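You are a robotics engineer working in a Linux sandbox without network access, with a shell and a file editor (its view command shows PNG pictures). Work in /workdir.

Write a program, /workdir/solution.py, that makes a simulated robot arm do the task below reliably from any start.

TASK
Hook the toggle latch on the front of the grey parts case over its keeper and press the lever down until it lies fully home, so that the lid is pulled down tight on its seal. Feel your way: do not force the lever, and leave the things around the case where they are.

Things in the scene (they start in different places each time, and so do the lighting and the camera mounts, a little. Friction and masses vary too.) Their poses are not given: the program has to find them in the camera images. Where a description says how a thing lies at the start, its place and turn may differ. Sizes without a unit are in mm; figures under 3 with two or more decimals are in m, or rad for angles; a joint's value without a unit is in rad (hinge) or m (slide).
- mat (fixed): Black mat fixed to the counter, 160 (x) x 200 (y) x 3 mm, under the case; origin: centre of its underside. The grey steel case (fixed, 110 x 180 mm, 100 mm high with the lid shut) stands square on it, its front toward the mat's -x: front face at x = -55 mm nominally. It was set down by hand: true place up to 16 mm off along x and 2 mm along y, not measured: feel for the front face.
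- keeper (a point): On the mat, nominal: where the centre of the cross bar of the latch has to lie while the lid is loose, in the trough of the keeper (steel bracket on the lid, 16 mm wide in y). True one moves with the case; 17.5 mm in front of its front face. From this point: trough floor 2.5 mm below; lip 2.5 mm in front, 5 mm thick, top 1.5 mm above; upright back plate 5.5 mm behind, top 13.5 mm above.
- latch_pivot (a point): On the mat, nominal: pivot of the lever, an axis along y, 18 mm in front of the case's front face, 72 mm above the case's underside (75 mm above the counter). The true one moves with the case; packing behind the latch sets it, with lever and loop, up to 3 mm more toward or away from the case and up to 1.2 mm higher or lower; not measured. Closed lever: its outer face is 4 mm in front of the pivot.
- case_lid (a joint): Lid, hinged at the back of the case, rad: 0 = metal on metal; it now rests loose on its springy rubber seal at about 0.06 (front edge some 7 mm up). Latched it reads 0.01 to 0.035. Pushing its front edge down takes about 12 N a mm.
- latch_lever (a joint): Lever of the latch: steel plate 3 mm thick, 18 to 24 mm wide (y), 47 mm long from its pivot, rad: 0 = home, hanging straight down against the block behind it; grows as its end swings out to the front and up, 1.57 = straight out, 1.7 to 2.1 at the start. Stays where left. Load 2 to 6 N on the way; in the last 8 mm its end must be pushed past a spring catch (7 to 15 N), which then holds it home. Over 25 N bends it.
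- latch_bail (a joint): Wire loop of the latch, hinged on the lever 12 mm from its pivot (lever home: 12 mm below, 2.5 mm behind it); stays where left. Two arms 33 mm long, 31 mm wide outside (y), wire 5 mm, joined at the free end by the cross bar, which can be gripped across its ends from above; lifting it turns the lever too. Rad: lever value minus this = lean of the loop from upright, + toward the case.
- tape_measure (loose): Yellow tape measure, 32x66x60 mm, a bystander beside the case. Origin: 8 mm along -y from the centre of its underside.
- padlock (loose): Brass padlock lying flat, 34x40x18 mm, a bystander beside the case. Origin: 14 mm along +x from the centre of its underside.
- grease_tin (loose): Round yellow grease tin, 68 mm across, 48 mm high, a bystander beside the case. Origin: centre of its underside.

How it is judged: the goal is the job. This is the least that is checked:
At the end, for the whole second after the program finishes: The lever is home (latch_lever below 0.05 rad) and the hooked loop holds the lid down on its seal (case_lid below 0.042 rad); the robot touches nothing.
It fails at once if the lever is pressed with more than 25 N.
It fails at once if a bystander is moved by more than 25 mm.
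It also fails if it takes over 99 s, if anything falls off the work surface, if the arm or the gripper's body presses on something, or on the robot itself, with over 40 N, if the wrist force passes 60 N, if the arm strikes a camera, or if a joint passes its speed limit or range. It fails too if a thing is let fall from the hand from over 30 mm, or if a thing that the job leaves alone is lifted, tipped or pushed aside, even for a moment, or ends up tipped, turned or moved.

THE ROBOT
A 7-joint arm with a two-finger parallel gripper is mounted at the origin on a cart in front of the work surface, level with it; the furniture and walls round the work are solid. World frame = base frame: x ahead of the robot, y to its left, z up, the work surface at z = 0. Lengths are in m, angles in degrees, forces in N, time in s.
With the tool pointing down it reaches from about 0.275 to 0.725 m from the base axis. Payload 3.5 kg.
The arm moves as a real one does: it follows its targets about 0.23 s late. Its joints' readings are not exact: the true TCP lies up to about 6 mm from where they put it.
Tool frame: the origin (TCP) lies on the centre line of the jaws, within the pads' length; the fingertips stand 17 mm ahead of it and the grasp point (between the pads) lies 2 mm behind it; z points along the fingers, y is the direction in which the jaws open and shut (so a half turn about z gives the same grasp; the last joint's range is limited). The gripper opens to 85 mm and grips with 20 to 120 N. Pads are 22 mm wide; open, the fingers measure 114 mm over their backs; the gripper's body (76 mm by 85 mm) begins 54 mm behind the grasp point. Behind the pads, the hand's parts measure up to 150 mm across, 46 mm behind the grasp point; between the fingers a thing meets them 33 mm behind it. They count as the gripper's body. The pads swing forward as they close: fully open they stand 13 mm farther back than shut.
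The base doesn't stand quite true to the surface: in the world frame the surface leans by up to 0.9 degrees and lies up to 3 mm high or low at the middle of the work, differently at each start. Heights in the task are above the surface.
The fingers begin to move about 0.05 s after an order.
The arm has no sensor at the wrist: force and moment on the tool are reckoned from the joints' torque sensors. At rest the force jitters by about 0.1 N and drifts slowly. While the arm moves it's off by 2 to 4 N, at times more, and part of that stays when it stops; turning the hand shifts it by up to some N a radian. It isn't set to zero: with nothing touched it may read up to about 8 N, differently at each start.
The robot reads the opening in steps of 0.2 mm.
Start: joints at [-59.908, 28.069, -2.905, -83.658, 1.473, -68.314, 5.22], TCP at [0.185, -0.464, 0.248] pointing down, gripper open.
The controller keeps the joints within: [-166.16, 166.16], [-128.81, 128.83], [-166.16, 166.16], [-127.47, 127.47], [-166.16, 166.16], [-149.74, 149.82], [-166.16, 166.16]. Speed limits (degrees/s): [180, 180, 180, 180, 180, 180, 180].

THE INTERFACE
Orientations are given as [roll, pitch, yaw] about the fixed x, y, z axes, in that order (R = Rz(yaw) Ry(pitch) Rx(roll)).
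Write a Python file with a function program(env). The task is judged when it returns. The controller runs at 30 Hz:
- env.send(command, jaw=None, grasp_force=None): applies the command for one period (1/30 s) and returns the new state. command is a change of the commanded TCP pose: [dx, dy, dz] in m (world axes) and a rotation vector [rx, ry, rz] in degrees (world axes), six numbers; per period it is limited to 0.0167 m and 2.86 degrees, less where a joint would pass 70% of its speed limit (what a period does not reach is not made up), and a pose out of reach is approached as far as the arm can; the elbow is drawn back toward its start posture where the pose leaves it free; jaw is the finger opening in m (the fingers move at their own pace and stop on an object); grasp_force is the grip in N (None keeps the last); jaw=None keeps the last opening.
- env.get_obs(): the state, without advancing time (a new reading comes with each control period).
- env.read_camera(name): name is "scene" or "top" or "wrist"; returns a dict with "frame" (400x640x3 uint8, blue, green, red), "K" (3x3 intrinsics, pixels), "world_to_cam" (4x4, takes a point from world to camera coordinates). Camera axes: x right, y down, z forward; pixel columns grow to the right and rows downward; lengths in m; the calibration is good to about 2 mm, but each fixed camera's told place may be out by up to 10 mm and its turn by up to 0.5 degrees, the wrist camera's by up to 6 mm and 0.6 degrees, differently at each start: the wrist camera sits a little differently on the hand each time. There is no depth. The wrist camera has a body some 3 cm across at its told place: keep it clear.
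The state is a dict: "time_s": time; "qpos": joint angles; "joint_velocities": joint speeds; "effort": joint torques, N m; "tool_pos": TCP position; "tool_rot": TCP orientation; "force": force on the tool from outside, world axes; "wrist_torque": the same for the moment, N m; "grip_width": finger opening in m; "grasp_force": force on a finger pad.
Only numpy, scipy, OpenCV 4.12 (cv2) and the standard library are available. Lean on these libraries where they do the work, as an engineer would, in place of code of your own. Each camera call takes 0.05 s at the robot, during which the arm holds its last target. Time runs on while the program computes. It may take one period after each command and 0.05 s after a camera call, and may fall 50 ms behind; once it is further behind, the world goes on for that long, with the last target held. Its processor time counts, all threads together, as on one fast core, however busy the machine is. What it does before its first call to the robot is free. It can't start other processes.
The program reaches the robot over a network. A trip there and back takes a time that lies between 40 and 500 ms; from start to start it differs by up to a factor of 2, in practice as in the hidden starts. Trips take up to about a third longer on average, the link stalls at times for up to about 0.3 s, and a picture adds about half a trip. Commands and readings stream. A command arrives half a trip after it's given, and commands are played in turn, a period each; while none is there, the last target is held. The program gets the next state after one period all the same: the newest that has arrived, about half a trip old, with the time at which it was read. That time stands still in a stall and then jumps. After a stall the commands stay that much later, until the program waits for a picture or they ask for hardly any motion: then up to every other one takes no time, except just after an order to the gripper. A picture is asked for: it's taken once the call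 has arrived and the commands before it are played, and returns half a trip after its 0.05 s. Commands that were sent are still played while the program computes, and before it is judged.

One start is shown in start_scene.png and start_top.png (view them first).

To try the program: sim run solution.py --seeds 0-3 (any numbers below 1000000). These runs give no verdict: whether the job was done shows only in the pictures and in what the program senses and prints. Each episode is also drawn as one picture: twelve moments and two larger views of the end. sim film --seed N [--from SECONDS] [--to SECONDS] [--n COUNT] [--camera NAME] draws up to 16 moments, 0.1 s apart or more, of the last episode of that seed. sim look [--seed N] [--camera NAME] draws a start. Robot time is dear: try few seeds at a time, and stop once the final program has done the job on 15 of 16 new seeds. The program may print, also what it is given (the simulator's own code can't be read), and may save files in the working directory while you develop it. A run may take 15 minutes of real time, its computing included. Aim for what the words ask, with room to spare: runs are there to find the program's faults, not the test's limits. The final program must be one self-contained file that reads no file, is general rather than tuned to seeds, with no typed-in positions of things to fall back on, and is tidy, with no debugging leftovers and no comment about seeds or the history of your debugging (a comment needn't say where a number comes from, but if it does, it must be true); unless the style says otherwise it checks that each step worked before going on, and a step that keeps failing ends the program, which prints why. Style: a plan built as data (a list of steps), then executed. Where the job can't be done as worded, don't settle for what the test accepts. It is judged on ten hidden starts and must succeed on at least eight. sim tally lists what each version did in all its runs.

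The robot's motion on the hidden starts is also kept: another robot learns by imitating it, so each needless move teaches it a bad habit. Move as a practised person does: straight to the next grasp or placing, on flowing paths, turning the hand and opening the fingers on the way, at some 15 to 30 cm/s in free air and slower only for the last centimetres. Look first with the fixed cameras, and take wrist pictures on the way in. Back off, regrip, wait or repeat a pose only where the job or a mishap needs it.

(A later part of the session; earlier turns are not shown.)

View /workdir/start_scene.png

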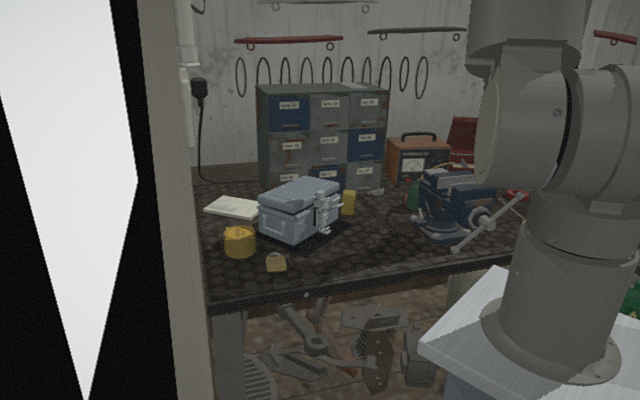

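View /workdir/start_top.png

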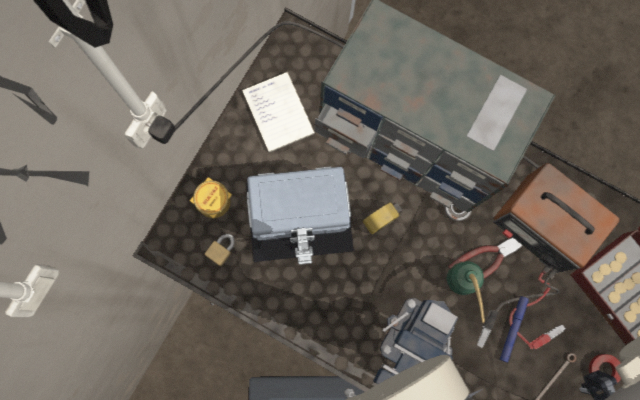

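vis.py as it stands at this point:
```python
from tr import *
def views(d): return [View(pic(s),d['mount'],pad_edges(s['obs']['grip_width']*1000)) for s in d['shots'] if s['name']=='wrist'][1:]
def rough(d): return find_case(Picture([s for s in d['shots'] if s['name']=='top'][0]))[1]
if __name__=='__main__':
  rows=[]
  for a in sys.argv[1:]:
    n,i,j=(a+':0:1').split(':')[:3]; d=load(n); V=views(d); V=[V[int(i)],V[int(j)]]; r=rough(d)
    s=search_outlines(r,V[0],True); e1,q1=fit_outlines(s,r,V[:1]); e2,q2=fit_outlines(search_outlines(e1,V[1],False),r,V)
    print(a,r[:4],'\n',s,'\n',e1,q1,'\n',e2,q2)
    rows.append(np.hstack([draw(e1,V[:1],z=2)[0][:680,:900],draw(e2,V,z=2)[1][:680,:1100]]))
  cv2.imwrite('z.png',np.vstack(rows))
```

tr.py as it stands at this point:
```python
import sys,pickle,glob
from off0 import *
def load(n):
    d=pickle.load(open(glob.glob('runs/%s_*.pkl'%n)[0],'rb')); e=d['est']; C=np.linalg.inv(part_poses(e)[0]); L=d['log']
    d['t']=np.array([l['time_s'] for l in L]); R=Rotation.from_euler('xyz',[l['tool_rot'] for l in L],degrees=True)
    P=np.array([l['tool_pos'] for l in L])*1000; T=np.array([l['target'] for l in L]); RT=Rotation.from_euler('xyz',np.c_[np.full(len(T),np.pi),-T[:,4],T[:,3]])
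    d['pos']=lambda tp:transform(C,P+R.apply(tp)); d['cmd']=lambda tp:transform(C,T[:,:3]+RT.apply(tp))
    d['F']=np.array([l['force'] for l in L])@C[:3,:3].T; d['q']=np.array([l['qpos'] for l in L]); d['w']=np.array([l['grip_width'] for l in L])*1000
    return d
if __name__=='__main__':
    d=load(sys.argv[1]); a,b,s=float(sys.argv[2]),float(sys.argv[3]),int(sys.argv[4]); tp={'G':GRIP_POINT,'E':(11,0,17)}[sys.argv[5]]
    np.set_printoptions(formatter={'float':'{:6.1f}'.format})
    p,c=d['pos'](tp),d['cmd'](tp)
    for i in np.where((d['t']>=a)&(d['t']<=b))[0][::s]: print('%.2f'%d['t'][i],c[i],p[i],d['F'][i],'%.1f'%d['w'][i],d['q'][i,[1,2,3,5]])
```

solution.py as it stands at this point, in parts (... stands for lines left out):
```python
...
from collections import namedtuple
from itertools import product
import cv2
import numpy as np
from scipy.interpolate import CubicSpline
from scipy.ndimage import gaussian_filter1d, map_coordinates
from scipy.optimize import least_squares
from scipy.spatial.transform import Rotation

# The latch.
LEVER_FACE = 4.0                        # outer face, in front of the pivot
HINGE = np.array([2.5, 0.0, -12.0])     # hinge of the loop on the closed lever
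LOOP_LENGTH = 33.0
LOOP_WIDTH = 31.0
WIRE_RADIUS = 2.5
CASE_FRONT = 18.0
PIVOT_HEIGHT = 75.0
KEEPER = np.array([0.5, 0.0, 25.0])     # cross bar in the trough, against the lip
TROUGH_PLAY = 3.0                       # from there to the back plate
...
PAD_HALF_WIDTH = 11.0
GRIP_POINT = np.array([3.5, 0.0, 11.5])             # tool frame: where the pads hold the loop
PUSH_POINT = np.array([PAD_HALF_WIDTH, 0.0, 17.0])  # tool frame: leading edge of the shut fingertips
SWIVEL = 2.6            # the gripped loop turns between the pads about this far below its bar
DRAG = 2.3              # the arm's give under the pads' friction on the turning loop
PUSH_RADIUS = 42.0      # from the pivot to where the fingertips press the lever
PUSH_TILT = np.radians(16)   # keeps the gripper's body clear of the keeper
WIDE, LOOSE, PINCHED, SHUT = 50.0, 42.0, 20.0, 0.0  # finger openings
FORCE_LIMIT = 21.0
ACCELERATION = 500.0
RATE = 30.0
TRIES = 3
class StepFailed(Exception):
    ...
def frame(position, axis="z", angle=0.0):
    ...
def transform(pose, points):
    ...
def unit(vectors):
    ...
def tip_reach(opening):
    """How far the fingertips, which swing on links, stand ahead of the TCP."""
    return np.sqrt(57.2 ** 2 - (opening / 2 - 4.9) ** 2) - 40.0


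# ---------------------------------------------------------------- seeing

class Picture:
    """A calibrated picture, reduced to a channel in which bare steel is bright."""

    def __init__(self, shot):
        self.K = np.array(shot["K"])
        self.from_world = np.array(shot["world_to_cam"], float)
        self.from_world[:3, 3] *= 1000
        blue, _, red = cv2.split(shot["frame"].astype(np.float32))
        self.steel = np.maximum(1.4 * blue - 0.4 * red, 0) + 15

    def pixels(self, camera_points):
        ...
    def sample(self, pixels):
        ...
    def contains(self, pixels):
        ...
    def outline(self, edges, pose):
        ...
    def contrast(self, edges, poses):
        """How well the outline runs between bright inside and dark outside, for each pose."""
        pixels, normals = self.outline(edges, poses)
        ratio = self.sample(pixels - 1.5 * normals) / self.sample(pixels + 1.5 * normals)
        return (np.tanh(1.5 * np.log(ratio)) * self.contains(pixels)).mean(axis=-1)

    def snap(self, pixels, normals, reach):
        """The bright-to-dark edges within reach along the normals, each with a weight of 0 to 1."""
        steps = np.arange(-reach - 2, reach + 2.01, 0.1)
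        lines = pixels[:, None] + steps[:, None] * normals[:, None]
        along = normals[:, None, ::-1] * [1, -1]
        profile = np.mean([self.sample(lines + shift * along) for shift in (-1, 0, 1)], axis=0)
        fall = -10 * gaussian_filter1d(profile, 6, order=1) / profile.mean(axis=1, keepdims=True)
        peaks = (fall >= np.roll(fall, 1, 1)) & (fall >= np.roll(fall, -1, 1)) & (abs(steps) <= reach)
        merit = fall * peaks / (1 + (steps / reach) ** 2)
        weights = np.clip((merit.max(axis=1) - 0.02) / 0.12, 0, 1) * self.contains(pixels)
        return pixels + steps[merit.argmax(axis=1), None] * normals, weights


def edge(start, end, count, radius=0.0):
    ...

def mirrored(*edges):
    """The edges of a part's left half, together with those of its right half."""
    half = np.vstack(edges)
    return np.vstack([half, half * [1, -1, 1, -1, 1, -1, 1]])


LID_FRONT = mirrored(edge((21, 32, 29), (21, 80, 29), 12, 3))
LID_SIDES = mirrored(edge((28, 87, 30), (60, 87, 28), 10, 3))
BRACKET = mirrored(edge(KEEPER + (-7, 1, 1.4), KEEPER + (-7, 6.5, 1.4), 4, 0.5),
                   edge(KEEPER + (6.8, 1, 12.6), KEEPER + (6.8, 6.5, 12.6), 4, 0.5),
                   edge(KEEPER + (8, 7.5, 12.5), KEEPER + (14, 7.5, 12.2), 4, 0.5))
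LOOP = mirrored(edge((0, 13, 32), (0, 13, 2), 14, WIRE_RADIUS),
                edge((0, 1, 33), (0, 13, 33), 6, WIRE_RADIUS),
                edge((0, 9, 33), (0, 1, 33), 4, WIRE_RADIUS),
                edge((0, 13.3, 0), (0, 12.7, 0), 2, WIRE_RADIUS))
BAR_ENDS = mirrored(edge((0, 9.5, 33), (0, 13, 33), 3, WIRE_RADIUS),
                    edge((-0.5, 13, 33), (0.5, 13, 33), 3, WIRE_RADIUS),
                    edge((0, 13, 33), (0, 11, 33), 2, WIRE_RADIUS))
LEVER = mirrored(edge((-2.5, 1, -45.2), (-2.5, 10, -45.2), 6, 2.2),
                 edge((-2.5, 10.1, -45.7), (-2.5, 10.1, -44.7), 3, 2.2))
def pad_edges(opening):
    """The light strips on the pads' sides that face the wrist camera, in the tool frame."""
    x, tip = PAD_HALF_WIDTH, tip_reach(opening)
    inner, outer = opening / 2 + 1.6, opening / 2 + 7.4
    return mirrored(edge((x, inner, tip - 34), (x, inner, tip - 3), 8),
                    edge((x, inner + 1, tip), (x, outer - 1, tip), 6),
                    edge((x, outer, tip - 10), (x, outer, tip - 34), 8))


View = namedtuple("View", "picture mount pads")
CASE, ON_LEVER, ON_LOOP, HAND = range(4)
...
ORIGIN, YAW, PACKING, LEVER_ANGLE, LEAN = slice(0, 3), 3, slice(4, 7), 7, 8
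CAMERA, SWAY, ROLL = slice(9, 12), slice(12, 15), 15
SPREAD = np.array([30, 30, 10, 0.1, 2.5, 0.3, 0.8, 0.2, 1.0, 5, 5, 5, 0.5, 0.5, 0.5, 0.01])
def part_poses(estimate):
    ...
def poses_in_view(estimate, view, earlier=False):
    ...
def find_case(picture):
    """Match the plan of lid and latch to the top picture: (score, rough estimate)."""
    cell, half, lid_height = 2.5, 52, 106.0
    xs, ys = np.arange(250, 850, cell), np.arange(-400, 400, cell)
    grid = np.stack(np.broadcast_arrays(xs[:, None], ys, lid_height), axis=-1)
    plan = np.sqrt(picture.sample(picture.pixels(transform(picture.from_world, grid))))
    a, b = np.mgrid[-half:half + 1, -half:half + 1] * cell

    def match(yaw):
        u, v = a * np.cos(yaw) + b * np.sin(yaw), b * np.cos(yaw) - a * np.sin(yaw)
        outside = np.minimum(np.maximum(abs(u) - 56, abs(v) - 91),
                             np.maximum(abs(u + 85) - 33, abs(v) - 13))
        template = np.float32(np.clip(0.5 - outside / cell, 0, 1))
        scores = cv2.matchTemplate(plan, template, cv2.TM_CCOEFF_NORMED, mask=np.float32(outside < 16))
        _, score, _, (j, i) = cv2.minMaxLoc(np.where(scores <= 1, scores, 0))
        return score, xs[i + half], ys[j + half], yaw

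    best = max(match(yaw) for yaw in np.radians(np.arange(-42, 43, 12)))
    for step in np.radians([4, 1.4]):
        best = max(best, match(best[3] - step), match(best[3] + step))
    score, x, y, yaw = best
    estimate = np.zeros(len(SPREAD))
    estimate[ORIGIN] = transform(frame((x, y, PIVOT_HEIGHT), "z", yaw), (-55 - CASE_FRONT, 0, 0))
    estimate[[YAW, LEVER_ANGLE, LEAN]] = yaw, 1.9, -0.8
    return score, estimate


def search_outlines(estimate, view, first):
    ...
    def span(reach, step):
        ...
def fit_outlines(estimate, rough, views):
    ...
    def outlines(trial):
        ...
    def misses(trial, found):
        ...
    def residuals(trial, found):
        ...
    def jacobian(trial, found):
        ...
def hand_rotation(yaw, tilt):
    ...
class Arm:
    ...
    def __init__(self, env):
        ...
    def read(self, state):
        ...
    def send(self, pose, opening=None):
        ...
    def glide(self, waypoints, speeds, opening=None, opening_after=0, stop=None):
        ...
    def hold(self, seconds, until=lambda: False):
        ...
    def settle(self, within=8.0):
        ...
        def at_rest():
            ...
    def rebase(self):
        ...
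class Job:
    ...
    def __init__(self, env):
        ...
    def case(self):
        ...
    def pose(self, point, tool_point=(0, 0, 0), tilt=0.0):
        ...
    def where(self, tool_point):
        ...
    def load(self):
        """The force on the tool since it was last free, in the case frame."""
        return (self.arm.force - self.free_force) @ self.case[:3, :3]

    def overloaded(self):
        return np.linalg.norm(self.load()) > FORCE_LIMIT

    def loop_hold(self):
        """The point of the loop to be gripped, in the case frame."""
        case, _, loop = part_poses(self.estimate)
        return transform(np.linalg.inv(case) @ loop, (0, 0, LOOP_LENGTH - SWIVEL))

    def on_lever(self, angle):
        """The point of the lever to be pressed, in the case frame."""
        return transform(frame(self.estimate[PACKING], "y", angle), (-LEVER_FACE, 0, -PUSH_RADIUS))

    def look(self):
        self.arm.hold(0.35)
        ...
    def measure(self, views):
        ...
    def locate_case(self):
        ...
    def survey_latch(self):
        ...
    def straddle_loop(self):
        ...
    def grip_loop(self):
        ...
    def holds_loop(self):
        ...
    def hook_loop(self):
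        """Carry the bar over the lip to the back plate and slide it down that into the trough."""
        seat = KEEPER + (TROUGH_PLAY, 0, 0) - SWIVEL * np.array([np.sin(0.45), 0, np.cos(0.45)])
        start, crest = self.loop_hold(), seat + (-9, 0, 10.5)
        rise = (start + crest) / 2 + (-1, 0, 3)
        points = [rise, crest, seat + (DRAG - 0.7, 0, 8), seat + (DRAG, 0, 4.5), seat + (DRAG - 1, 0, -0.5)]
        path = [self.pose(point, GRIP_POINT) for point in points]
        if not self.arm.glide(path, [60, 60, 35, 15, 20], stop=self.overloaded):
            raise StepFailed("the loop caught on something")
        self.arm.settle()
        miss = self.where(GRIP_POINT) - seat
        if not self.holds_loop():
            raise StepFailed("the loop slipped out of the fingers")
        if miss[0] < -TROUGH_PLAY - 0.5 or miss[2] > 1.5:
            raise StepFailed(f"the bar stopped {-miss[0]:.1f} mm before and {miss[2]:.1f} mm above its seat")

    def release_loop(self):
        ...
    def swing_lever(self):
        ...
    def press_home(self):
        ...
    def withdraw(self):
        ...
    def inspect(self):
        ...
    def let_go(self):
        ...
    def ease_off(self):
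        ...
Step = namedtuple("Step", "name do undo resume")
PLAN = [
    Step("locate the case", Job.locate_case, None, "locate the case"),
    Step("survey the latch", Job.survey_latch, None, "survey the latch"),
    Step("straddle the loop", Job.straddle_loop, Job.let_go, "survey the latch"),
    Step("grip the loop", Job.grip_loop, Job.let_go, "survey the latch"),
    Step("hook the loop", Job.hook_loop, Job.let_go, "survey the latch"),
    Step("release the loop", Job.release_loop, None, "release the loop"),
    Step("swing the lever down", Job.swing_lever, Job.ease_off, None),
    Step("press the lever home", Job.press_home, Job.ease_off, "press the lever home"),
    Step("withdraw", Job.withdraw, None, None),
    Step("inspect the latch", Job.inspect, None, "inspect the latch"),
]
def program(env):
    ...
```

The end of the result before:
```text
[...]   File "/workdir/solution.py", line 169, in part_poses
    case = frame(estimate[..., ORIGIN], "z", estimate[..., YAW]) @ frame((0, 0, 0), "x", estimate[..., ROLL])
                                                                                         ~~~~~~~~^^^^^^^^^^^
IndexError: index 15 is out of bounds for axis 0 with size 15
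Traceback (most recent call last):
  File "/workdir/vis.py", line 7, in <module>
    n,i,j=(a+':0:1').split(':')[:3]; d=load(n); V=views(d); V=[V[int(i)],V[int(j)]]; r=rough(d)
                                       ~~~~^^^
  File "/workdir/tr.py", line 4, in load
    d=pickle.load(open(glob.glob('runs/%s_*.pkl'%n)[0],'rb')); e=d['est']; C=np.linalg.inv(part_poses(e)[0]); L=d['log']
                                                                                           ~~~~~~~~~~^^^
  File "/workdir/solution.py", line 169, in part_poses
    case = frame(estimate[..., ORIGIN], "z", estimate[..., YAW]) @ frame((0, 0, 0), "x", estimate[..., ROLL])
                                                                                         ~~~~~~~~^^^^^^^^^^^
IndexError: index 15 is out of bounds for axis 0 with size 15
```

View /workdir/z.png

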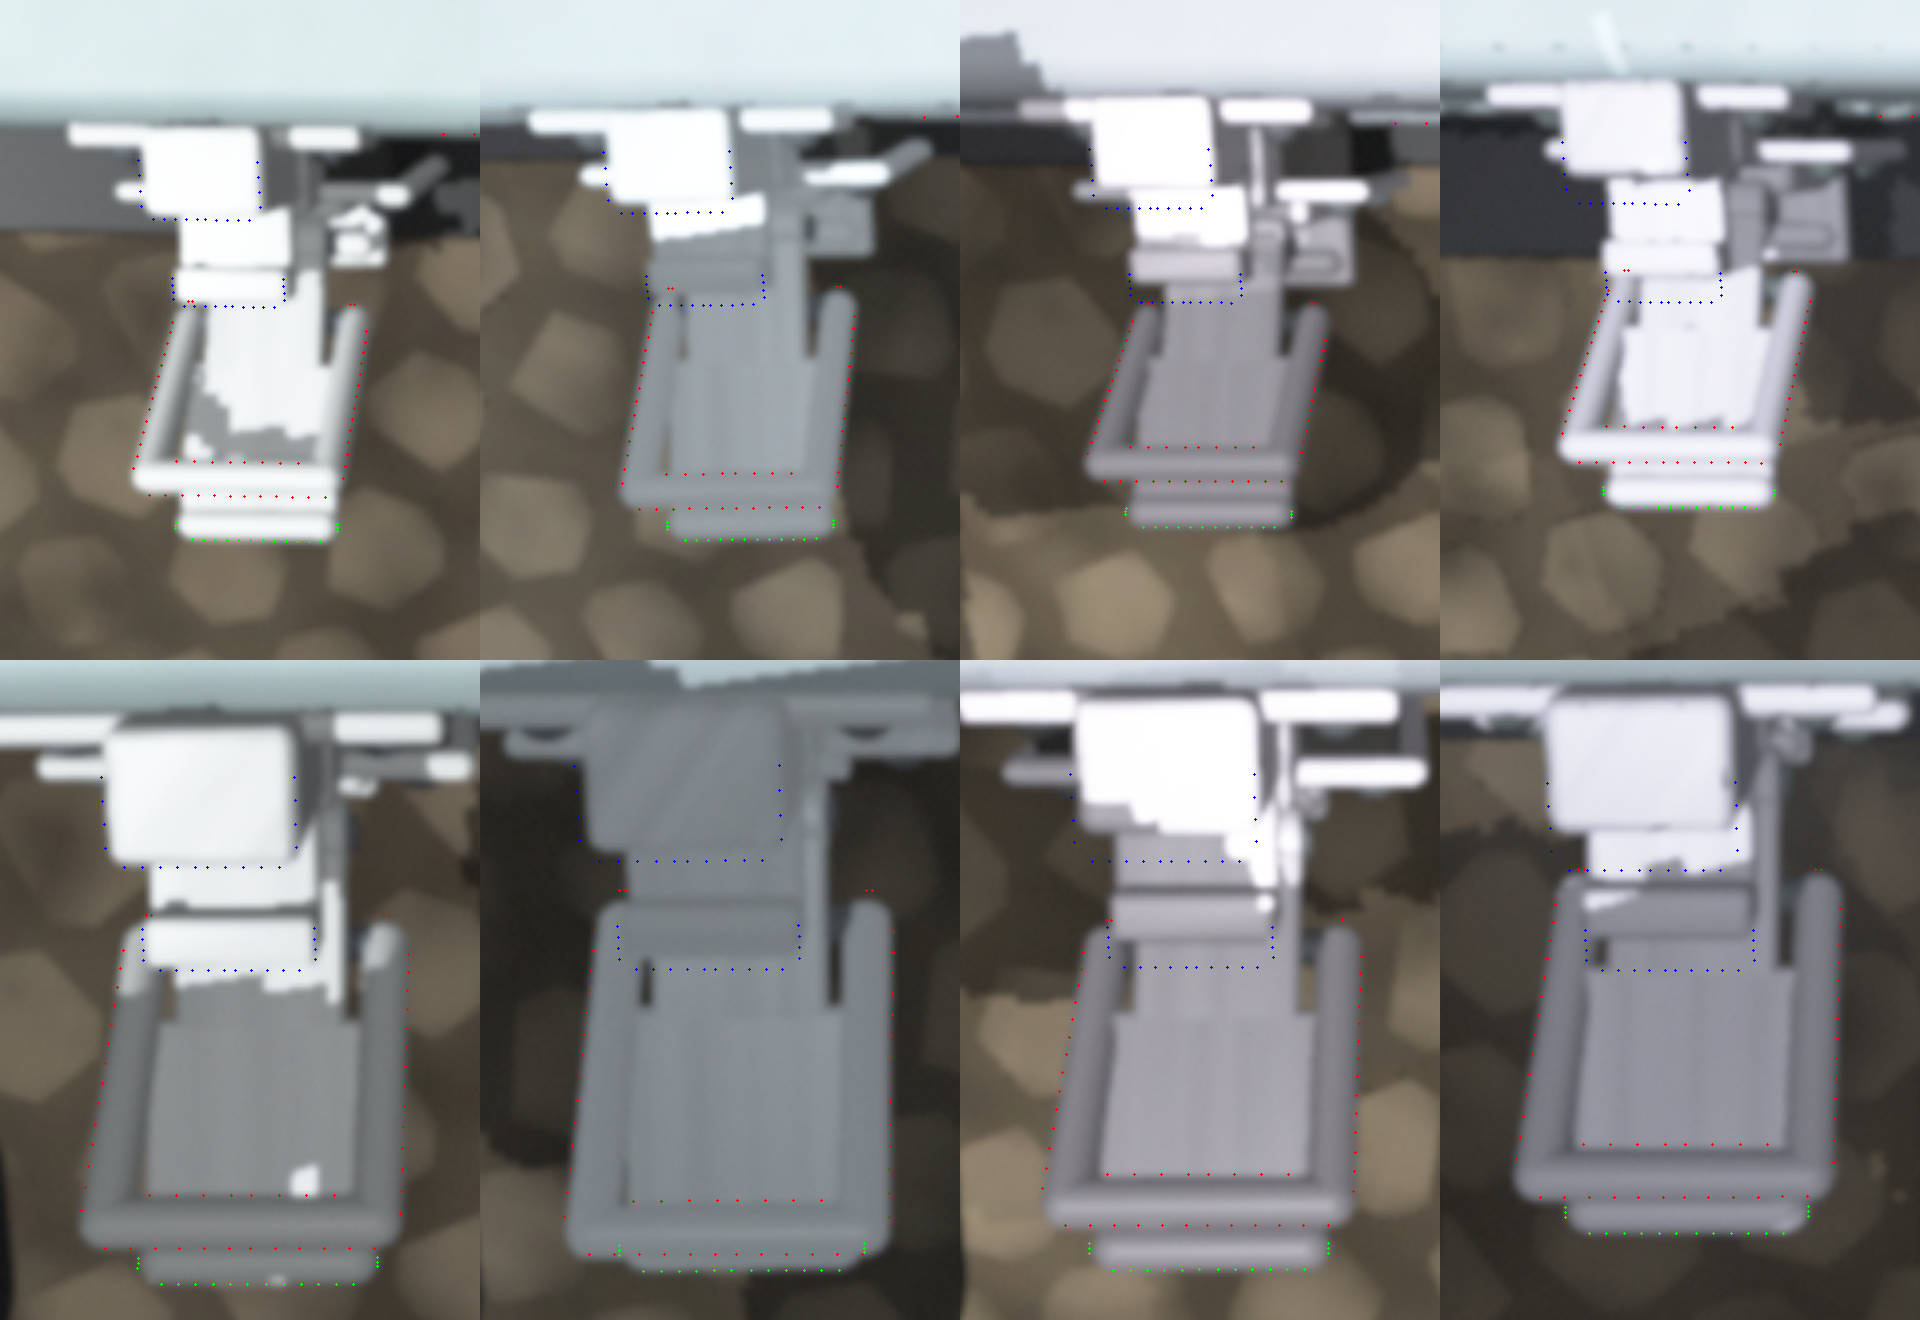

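```bash
cd /workdir; sed -i "s/e=d\['est'\]; C=/e=np.r_[d['est'],0][:16]; C=/" tr.py; python3 cal3.py 0 1 2 3 4 && python3 vis.py 2 3 4 >/dev/null
```

View /workdir/z.png

```text
0 [484.79 -28.37  74.72  -0.17  -1.85  -0.07   0.06   1.96  -0.59   0.13   5.29   1.1    0.56  -0.29   0.24   0.01] 0.77 0.65
1 [466.24 -62.66  78.47  -0.15  -0.42  -0.32  -0.96   2.21  -0.81   1.41   4.95  -1.55   0.24   0.24   0.91   0.02] 0.71 0.67
2 [456.63 -28.65  78.11  -0.13  -3.24   0.04  -0.1    2.09  -0.54   0.82  -4.73   3.76   0.74  -0.25   0.07   0.01] 0.67 0.57
3 [526.54  15.95  78.85  -0.25   1.     0.04   0.52   2.03  -0.62  -0.6   -0.84   3.49   0.34   0.69   0.22   0.  ] 0.73 0.67
4 [496.55  89.86  75.73  -0.24  -3.85  -0.13   0.37   2.05  -0.52  -4.76   4.06  -1.17   0.25   0.53   0.41   0.  ] 0.50 0.65
['frontx', 'frontz', 'sidey', 'sidez', 'kz', 'beadl', 'beady'] [-0.33 -0.    0.85 -0.95 -0.24  0.16  0.07] [0.4  1.81 0.22 0.53 0.57 0.13 0.08]
[[484.86 -28.19  73.81  -0.17  -2.03  -0.16   0.14   1.97  -0.59   0.2    5.3    0.66   0.53  -0.27   0.21   0.01]
 [466.42 -62.47  77.78  -0.14  -0.9   -0.51  -0.99   2.23  -0.81   1.44   4.95  -1.87   0.22   0.44   0.58   0.01]
 [456.78 -28.47  77.39  -0.13  -3.57  -0.02  -0.03   2.09  -0.55   0.9   -4.76   3.6    0.79  -0.1   -0.07   0.01]
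 [526.75  16.15  78.26  -0.25   0.75  -0.09   0.58   2.03  -0.62  -0.54  -0.87   3.22   0.35   0.73   0.23   0.  ]
 [496.58  90.06  75.01  -0.23  -3.96  -0.21   0.55   2.06  -0.52  -4.7    4.01  -1.43   0.21   0.62   0.35   0.  ]]
```

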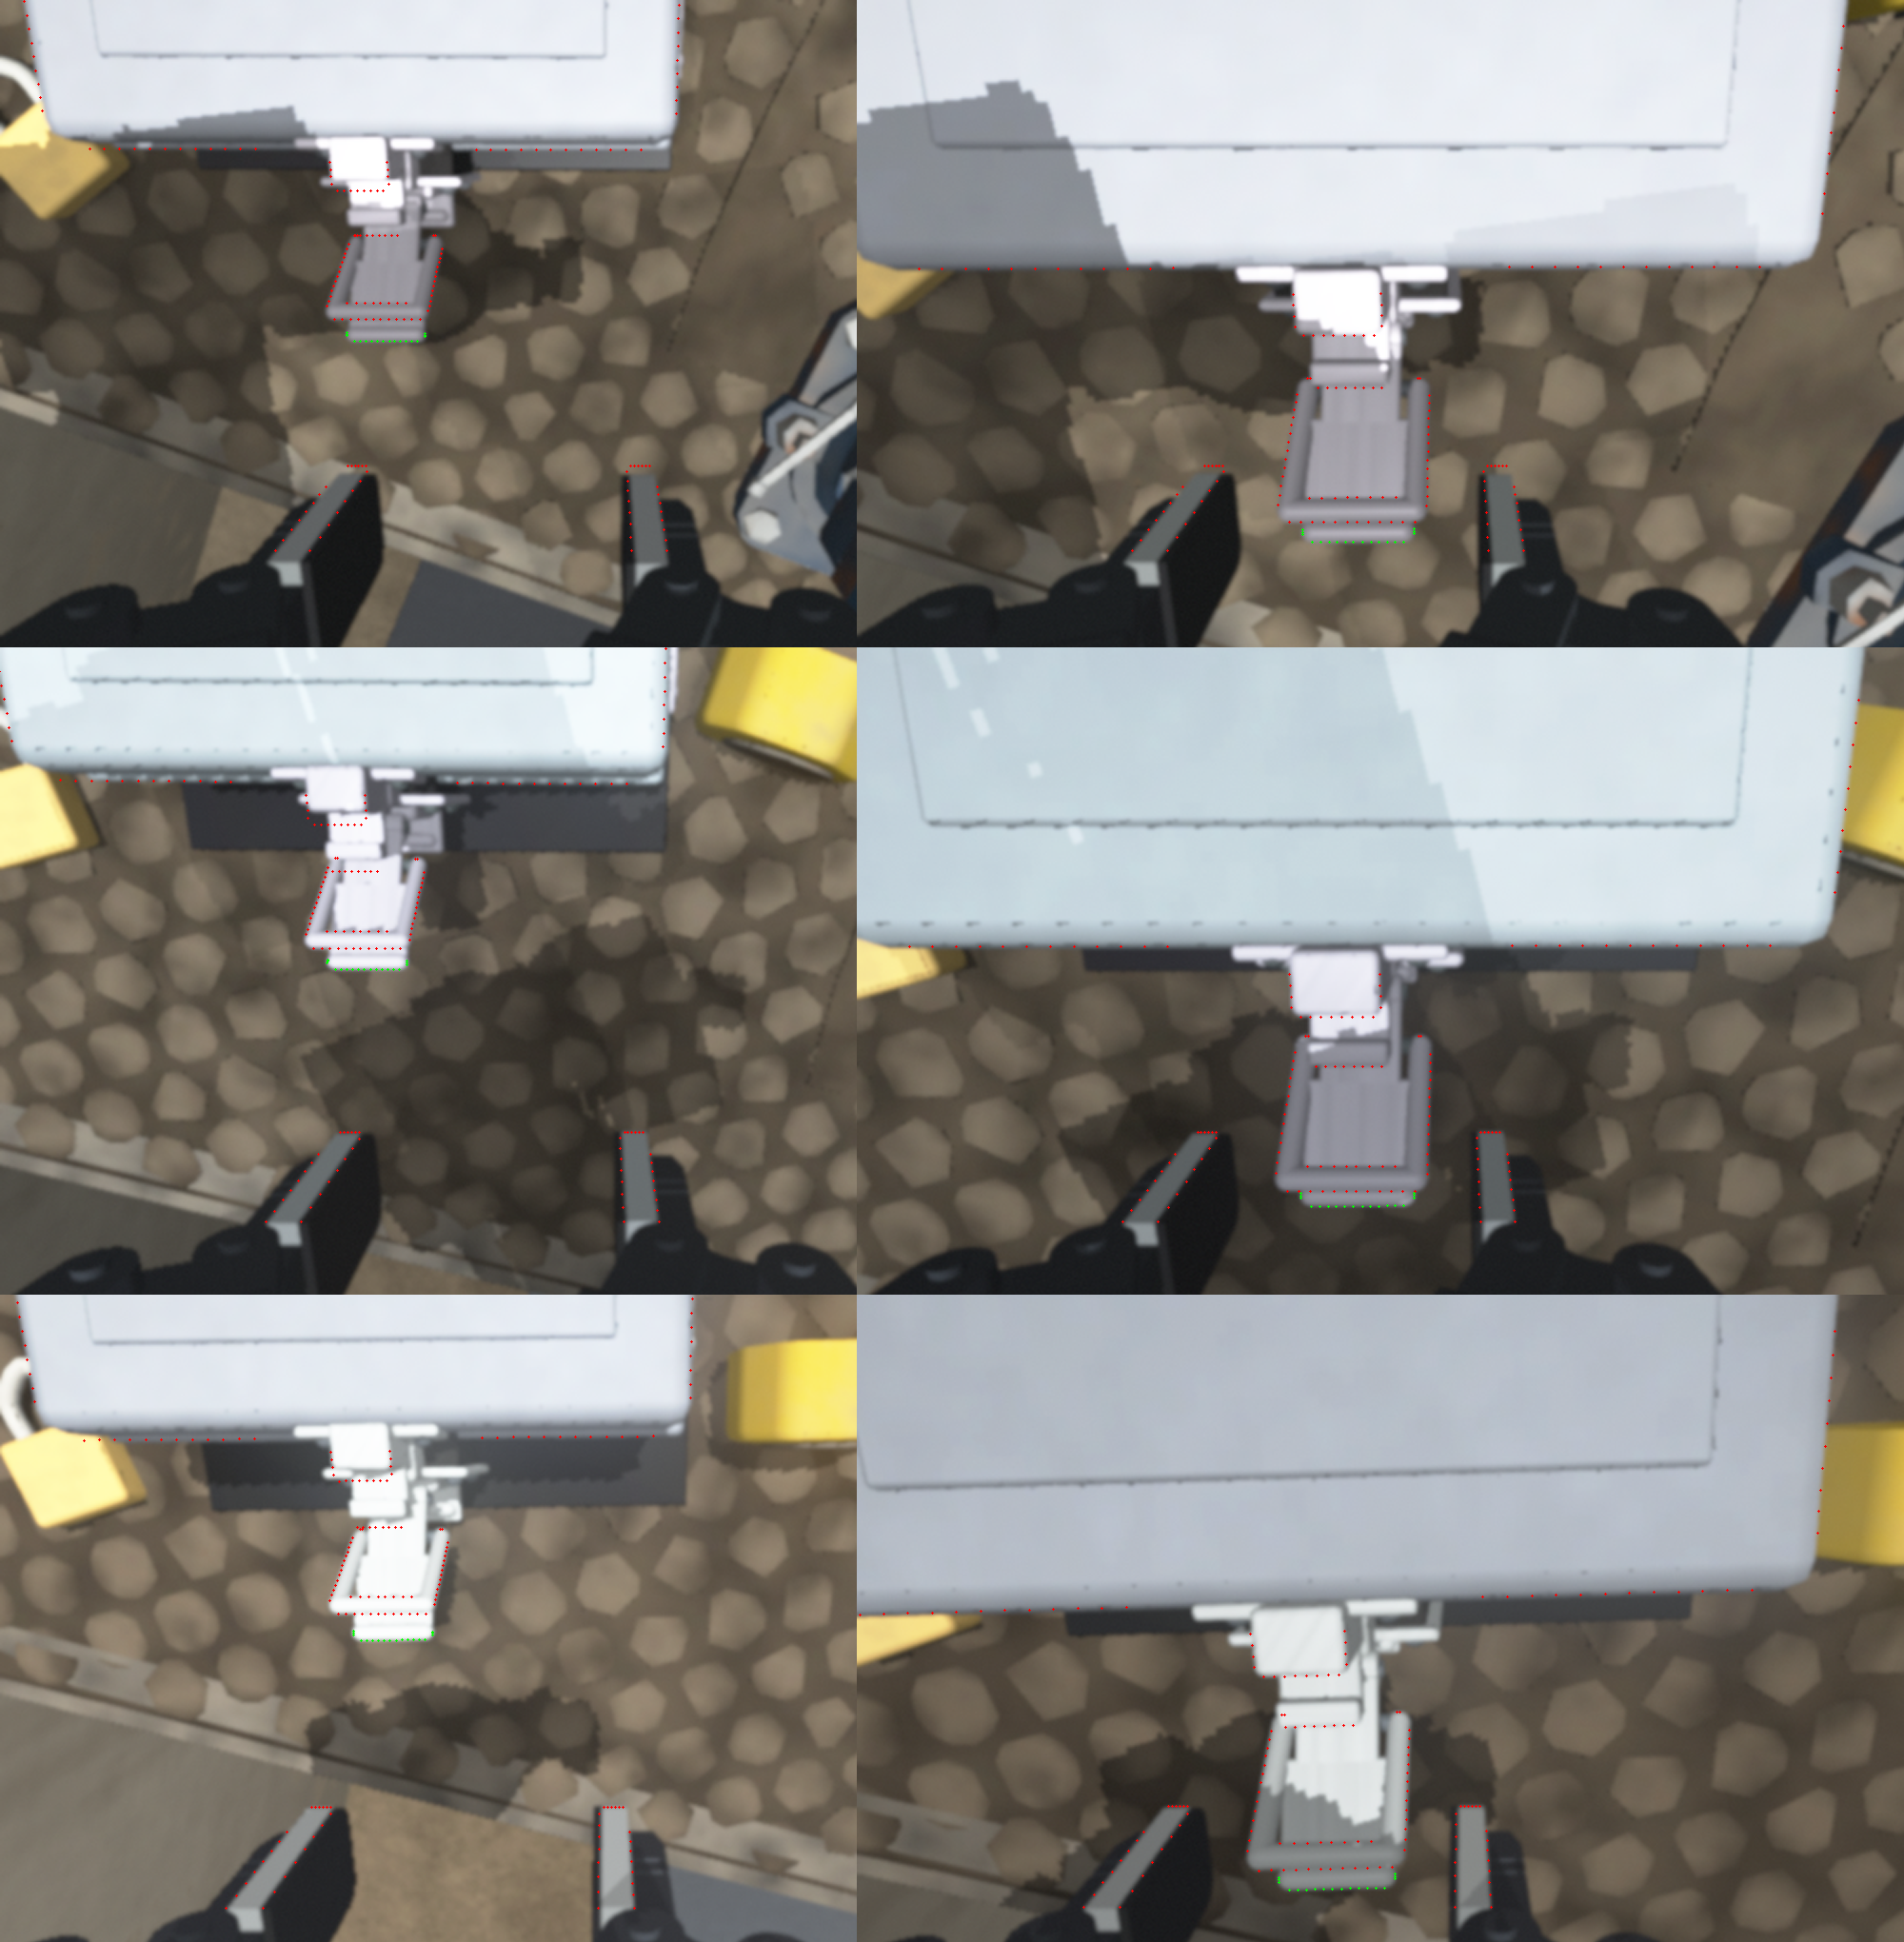

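```bash
cd /workdir; cat > ed.py <<'E'
s=open('solution.py').read()
def between(a,b,new):
    global s
    i=s.index(a); j=s.index(b,i); s=s[:i]+new+s[j:]
def rep(a,b):
    global s
    assert s.count(a)==1,a
    s=s.replace(a,b)
def save(): open('solution.py','w').write(s)
E
python3 - <<'E'
from ed import *
rep('np.maximum(1.4 * blue - 0.4 * red, 0) + 15','cv2.GaussianBlur(2.2 * blue - 1.2 * red, (0, 0), 0.6)')
rep('in which bare steel is bright','in which grey is bright and brown is dark')
between('        ratio = self','    def snap','''        inside, outside = self.sample(pixels - 1.5 * normals), self.sample(pixels + 1.5 * normals)
        step = (inside - outside) / (abs(inside) + abs(outside) + 60)
        return (np.tanh(3.5 * step) * self.contains(pixels)).mean(axis=-1)

''')
rep('/ profile.mean(axis=1, keepdims=True)','/ (abs(profile).mean(axis=1, keepdims=True) + 30)')
rep('plan = np.sqrt(picture.sample(picture.pixels(transform(picture.from_world, grid))))','plan = np.sqrt(picture.sample(picture.pixels(transform(picture.from_world, grid))).clip(0) + 30)')
rep('edge((21, 32, 29), (21, 80, 29), 12, 3)','edge((20.7, 32, 29), (20.7, 80, 29), 12, 3)')
rep('edge((28, 87, 30), (60, 87, 28), 10, 3)','edge((28, 87.8, 29.2), (60, 87.8, 27.3), 10, 3)')
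between('    return mirrored(edge((x, inner, tip - 34)','View = ','''    heel = edge((x - 3.6, -inner - 0.7, tip - 37.5), (x - 3.6, -inner - 2.7, tip - 37.5), 6)
    return np.vstack([heel, mirrored(edge((x, inner, tip - 35), (x, inner, tip - 3), 8),
                                     edge((x, inner + 1, tip), (x, outer - 1, tip), 6),
                                     edge((x, outer, tip - 10), (x, outer, tip - 35), 8))])


''')
between('    def loop_hold','    def on_lever','''    def loop_hold(self, lever_angle=None, lean=None):
        """The gripped point of the loop in the case frame, by default as it was seen."""
        estimate = self.estimate.copy()
        if lean is not None:
            estimate[[LEVER_ANGLE, LEAN]] = lever_angle, lean
        case, _, loop = part_poses(estimate)
        return transform(np.linalg.inv(case) @ loop, (0, 0, LOOP_LENGTH - SWIVEL))

    def linkage(self, bar):
        """The lever angle and the loop's lean that put the bar at a point of the case frame."""
        x, _, z = bar - self.estimate[PACKING]
        span, crank = np.hypot(x, z), np.linalg.norm(HINGE)
        at_pivot = np.arccos((span ** 2 + crank ** 2 - LOOP_LENGTH ** 2) / (2 * span * crank))
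        at_bar = np.arcsin(np.sin(at_pivot) * crank / LOOP_LENGTH)
        return np.arctan2(x, z) + np.array([np.pi - at_pivot + np.arcsin(HINGE[0] / crank), at_bar])

''')
between('        seat = KEEPER','            raise StepFailed("the loop caught','''        start = self.estimate[[LEVER_ANGLE, LEAN]]
        over_lip = np.minimum(self.linkage(KEEPER + (-2, 0, 9)), (LEVER_RAISED, np.inf))
        seat = self.loop_hold(*self.linkage(KEEPER + (TROUGH_PLAY, 0, 0)))
        points = [self.loop_hold(*angles) for angles in np.linspace(start, over_lip, 4)[1:]]
        points += [seat + (DRAG, 0, 5.5), seat + (DRAG, 0, 3), seat + (DRAG - 1, 0, -0.5)]
        path = [self.pose(point, GRIP_POINT) for point in points]
        if not self.arm.glide(path, [60, 60, 60, 30, 15, 20], stop=self.overloaded):
''')
rep('HINGE = np','LEVER_RAISED = 2.1                      # the lever is known to turn this far\nHINGE = np')
save()
E
cat > pads.py <<'E'
from vis import *
ims=[]
for n in sys.argv[1:]:
    d=load(n); V=views(d)[:2]; r=rough(d); t=time.process_time()
    e1,q1=fit_outlines(search_outlines(r,V[0],True),r,V[:1]); t1=time.process_time(); e,q=fit_outlines(search_outlines(e1,V[1],False),r,V); print(n,e,'%.2f %.2f'%(q1,q),'cpu %.2f %.2f'%(t1-t,time.process_time()-t1),'top %.2f'%find_case(Picture([s for s in d['shots'] if s['name']=='top'][0]))[0])
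    v=V[1]; u,nn=v.picture.outline(v.pads,poses_in_view(e,v)[3]); t,w=v.picture.snap(u,nn,3); m=((t-u)*nn).sum(1)
    print('    ',np.array([x.mean() for x in np.split(m,[6,14,20,28,36,42])]),np.array([x.mean() for x in np.split(w,[6,14,20,28,36,42])]))
    ims.append(draw(e,V,z=2)[1][240:690,230:790])
while len(ims)%3: ims.append(ims[0]*0)
cv2.imwrite('z.png',np.vstack([np.hstack(ims[i:i+3]) for i in range(0,len(ims),3)]))
E
OMP_NUM_THREADS=1 python3 pads.py 0 1 2 3 4
```

View /workdir/z.png

```text
0 [484.92 -28.29  74.29  -0.17  -2.02  -0.14   0.33   1.97  -0.58   0.13   5.29   1.19   0.46  -0.3    0.23   0.01] 0.77 0.65 cpu 0.17 0.16 top 0.93
     [ 2.23 -1.2  -0.88 -0.26 -0.61  0.27 -0.23] [0.   1.   0.78 1.   1.   0.97 0.93]
1 [466.49 -62.55  78.06  -0.15  -0.52  -0.31   1.09   1.85  -0.73   1.4    4.98  -1.55   0.03   0.55   0.55   0.02] 0.65 0.67 cpu 0.17 0.17 top 0.93
     [-1.5  -1.01  0.35 -0.29 -0.74 -0.8  -0.34] [0.   1.   1.   0.96 1.   0.87 0.99]
2 [456.8  -28.56  76.34  -0.13  -3.43  -0.06   0.35   2.09  -0.54   0.8   -4.3    2.69   0.76  -0.22   0.12   0.01] 0.58 0.60 cpu 0.17 0.16 top 0.93
     [ 0.   -1.36 -2.68 -0.2  -0.59 -1.98 -0.36] [1.   0.97 0.   0.97 0.99 0.5  0.99]
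3 [526.86  16.22  78.75  -0.25   0.76  -0.02   0.83   2.03  -0.98  -0.58  -0.84   3.52   0.27   0.53   0.23   0.01] 0.73 0.58 cpu 0.19 0.16 top 0.88
     [-1.55 -1.01  0.4  -0.33 -0.59 -0.33 -0.25] [0.   1.   1.   0.91 1.   1.   0.96]
4 [496.61  89.99  75.26  -0.23  -3.89  -0.2    0.84   2.05  -0.51  -4.75   4.05  -1.09   0.19   0.54   0.45   0.  ] 0.69 0.65 cpu 0.19 0.17 top 0.93
     [ 1.58 -1.15  0.35 -0.33 -0.68  0.   -0.24] [0.   1.   1.   0.93 1.   1.   0.93]
```

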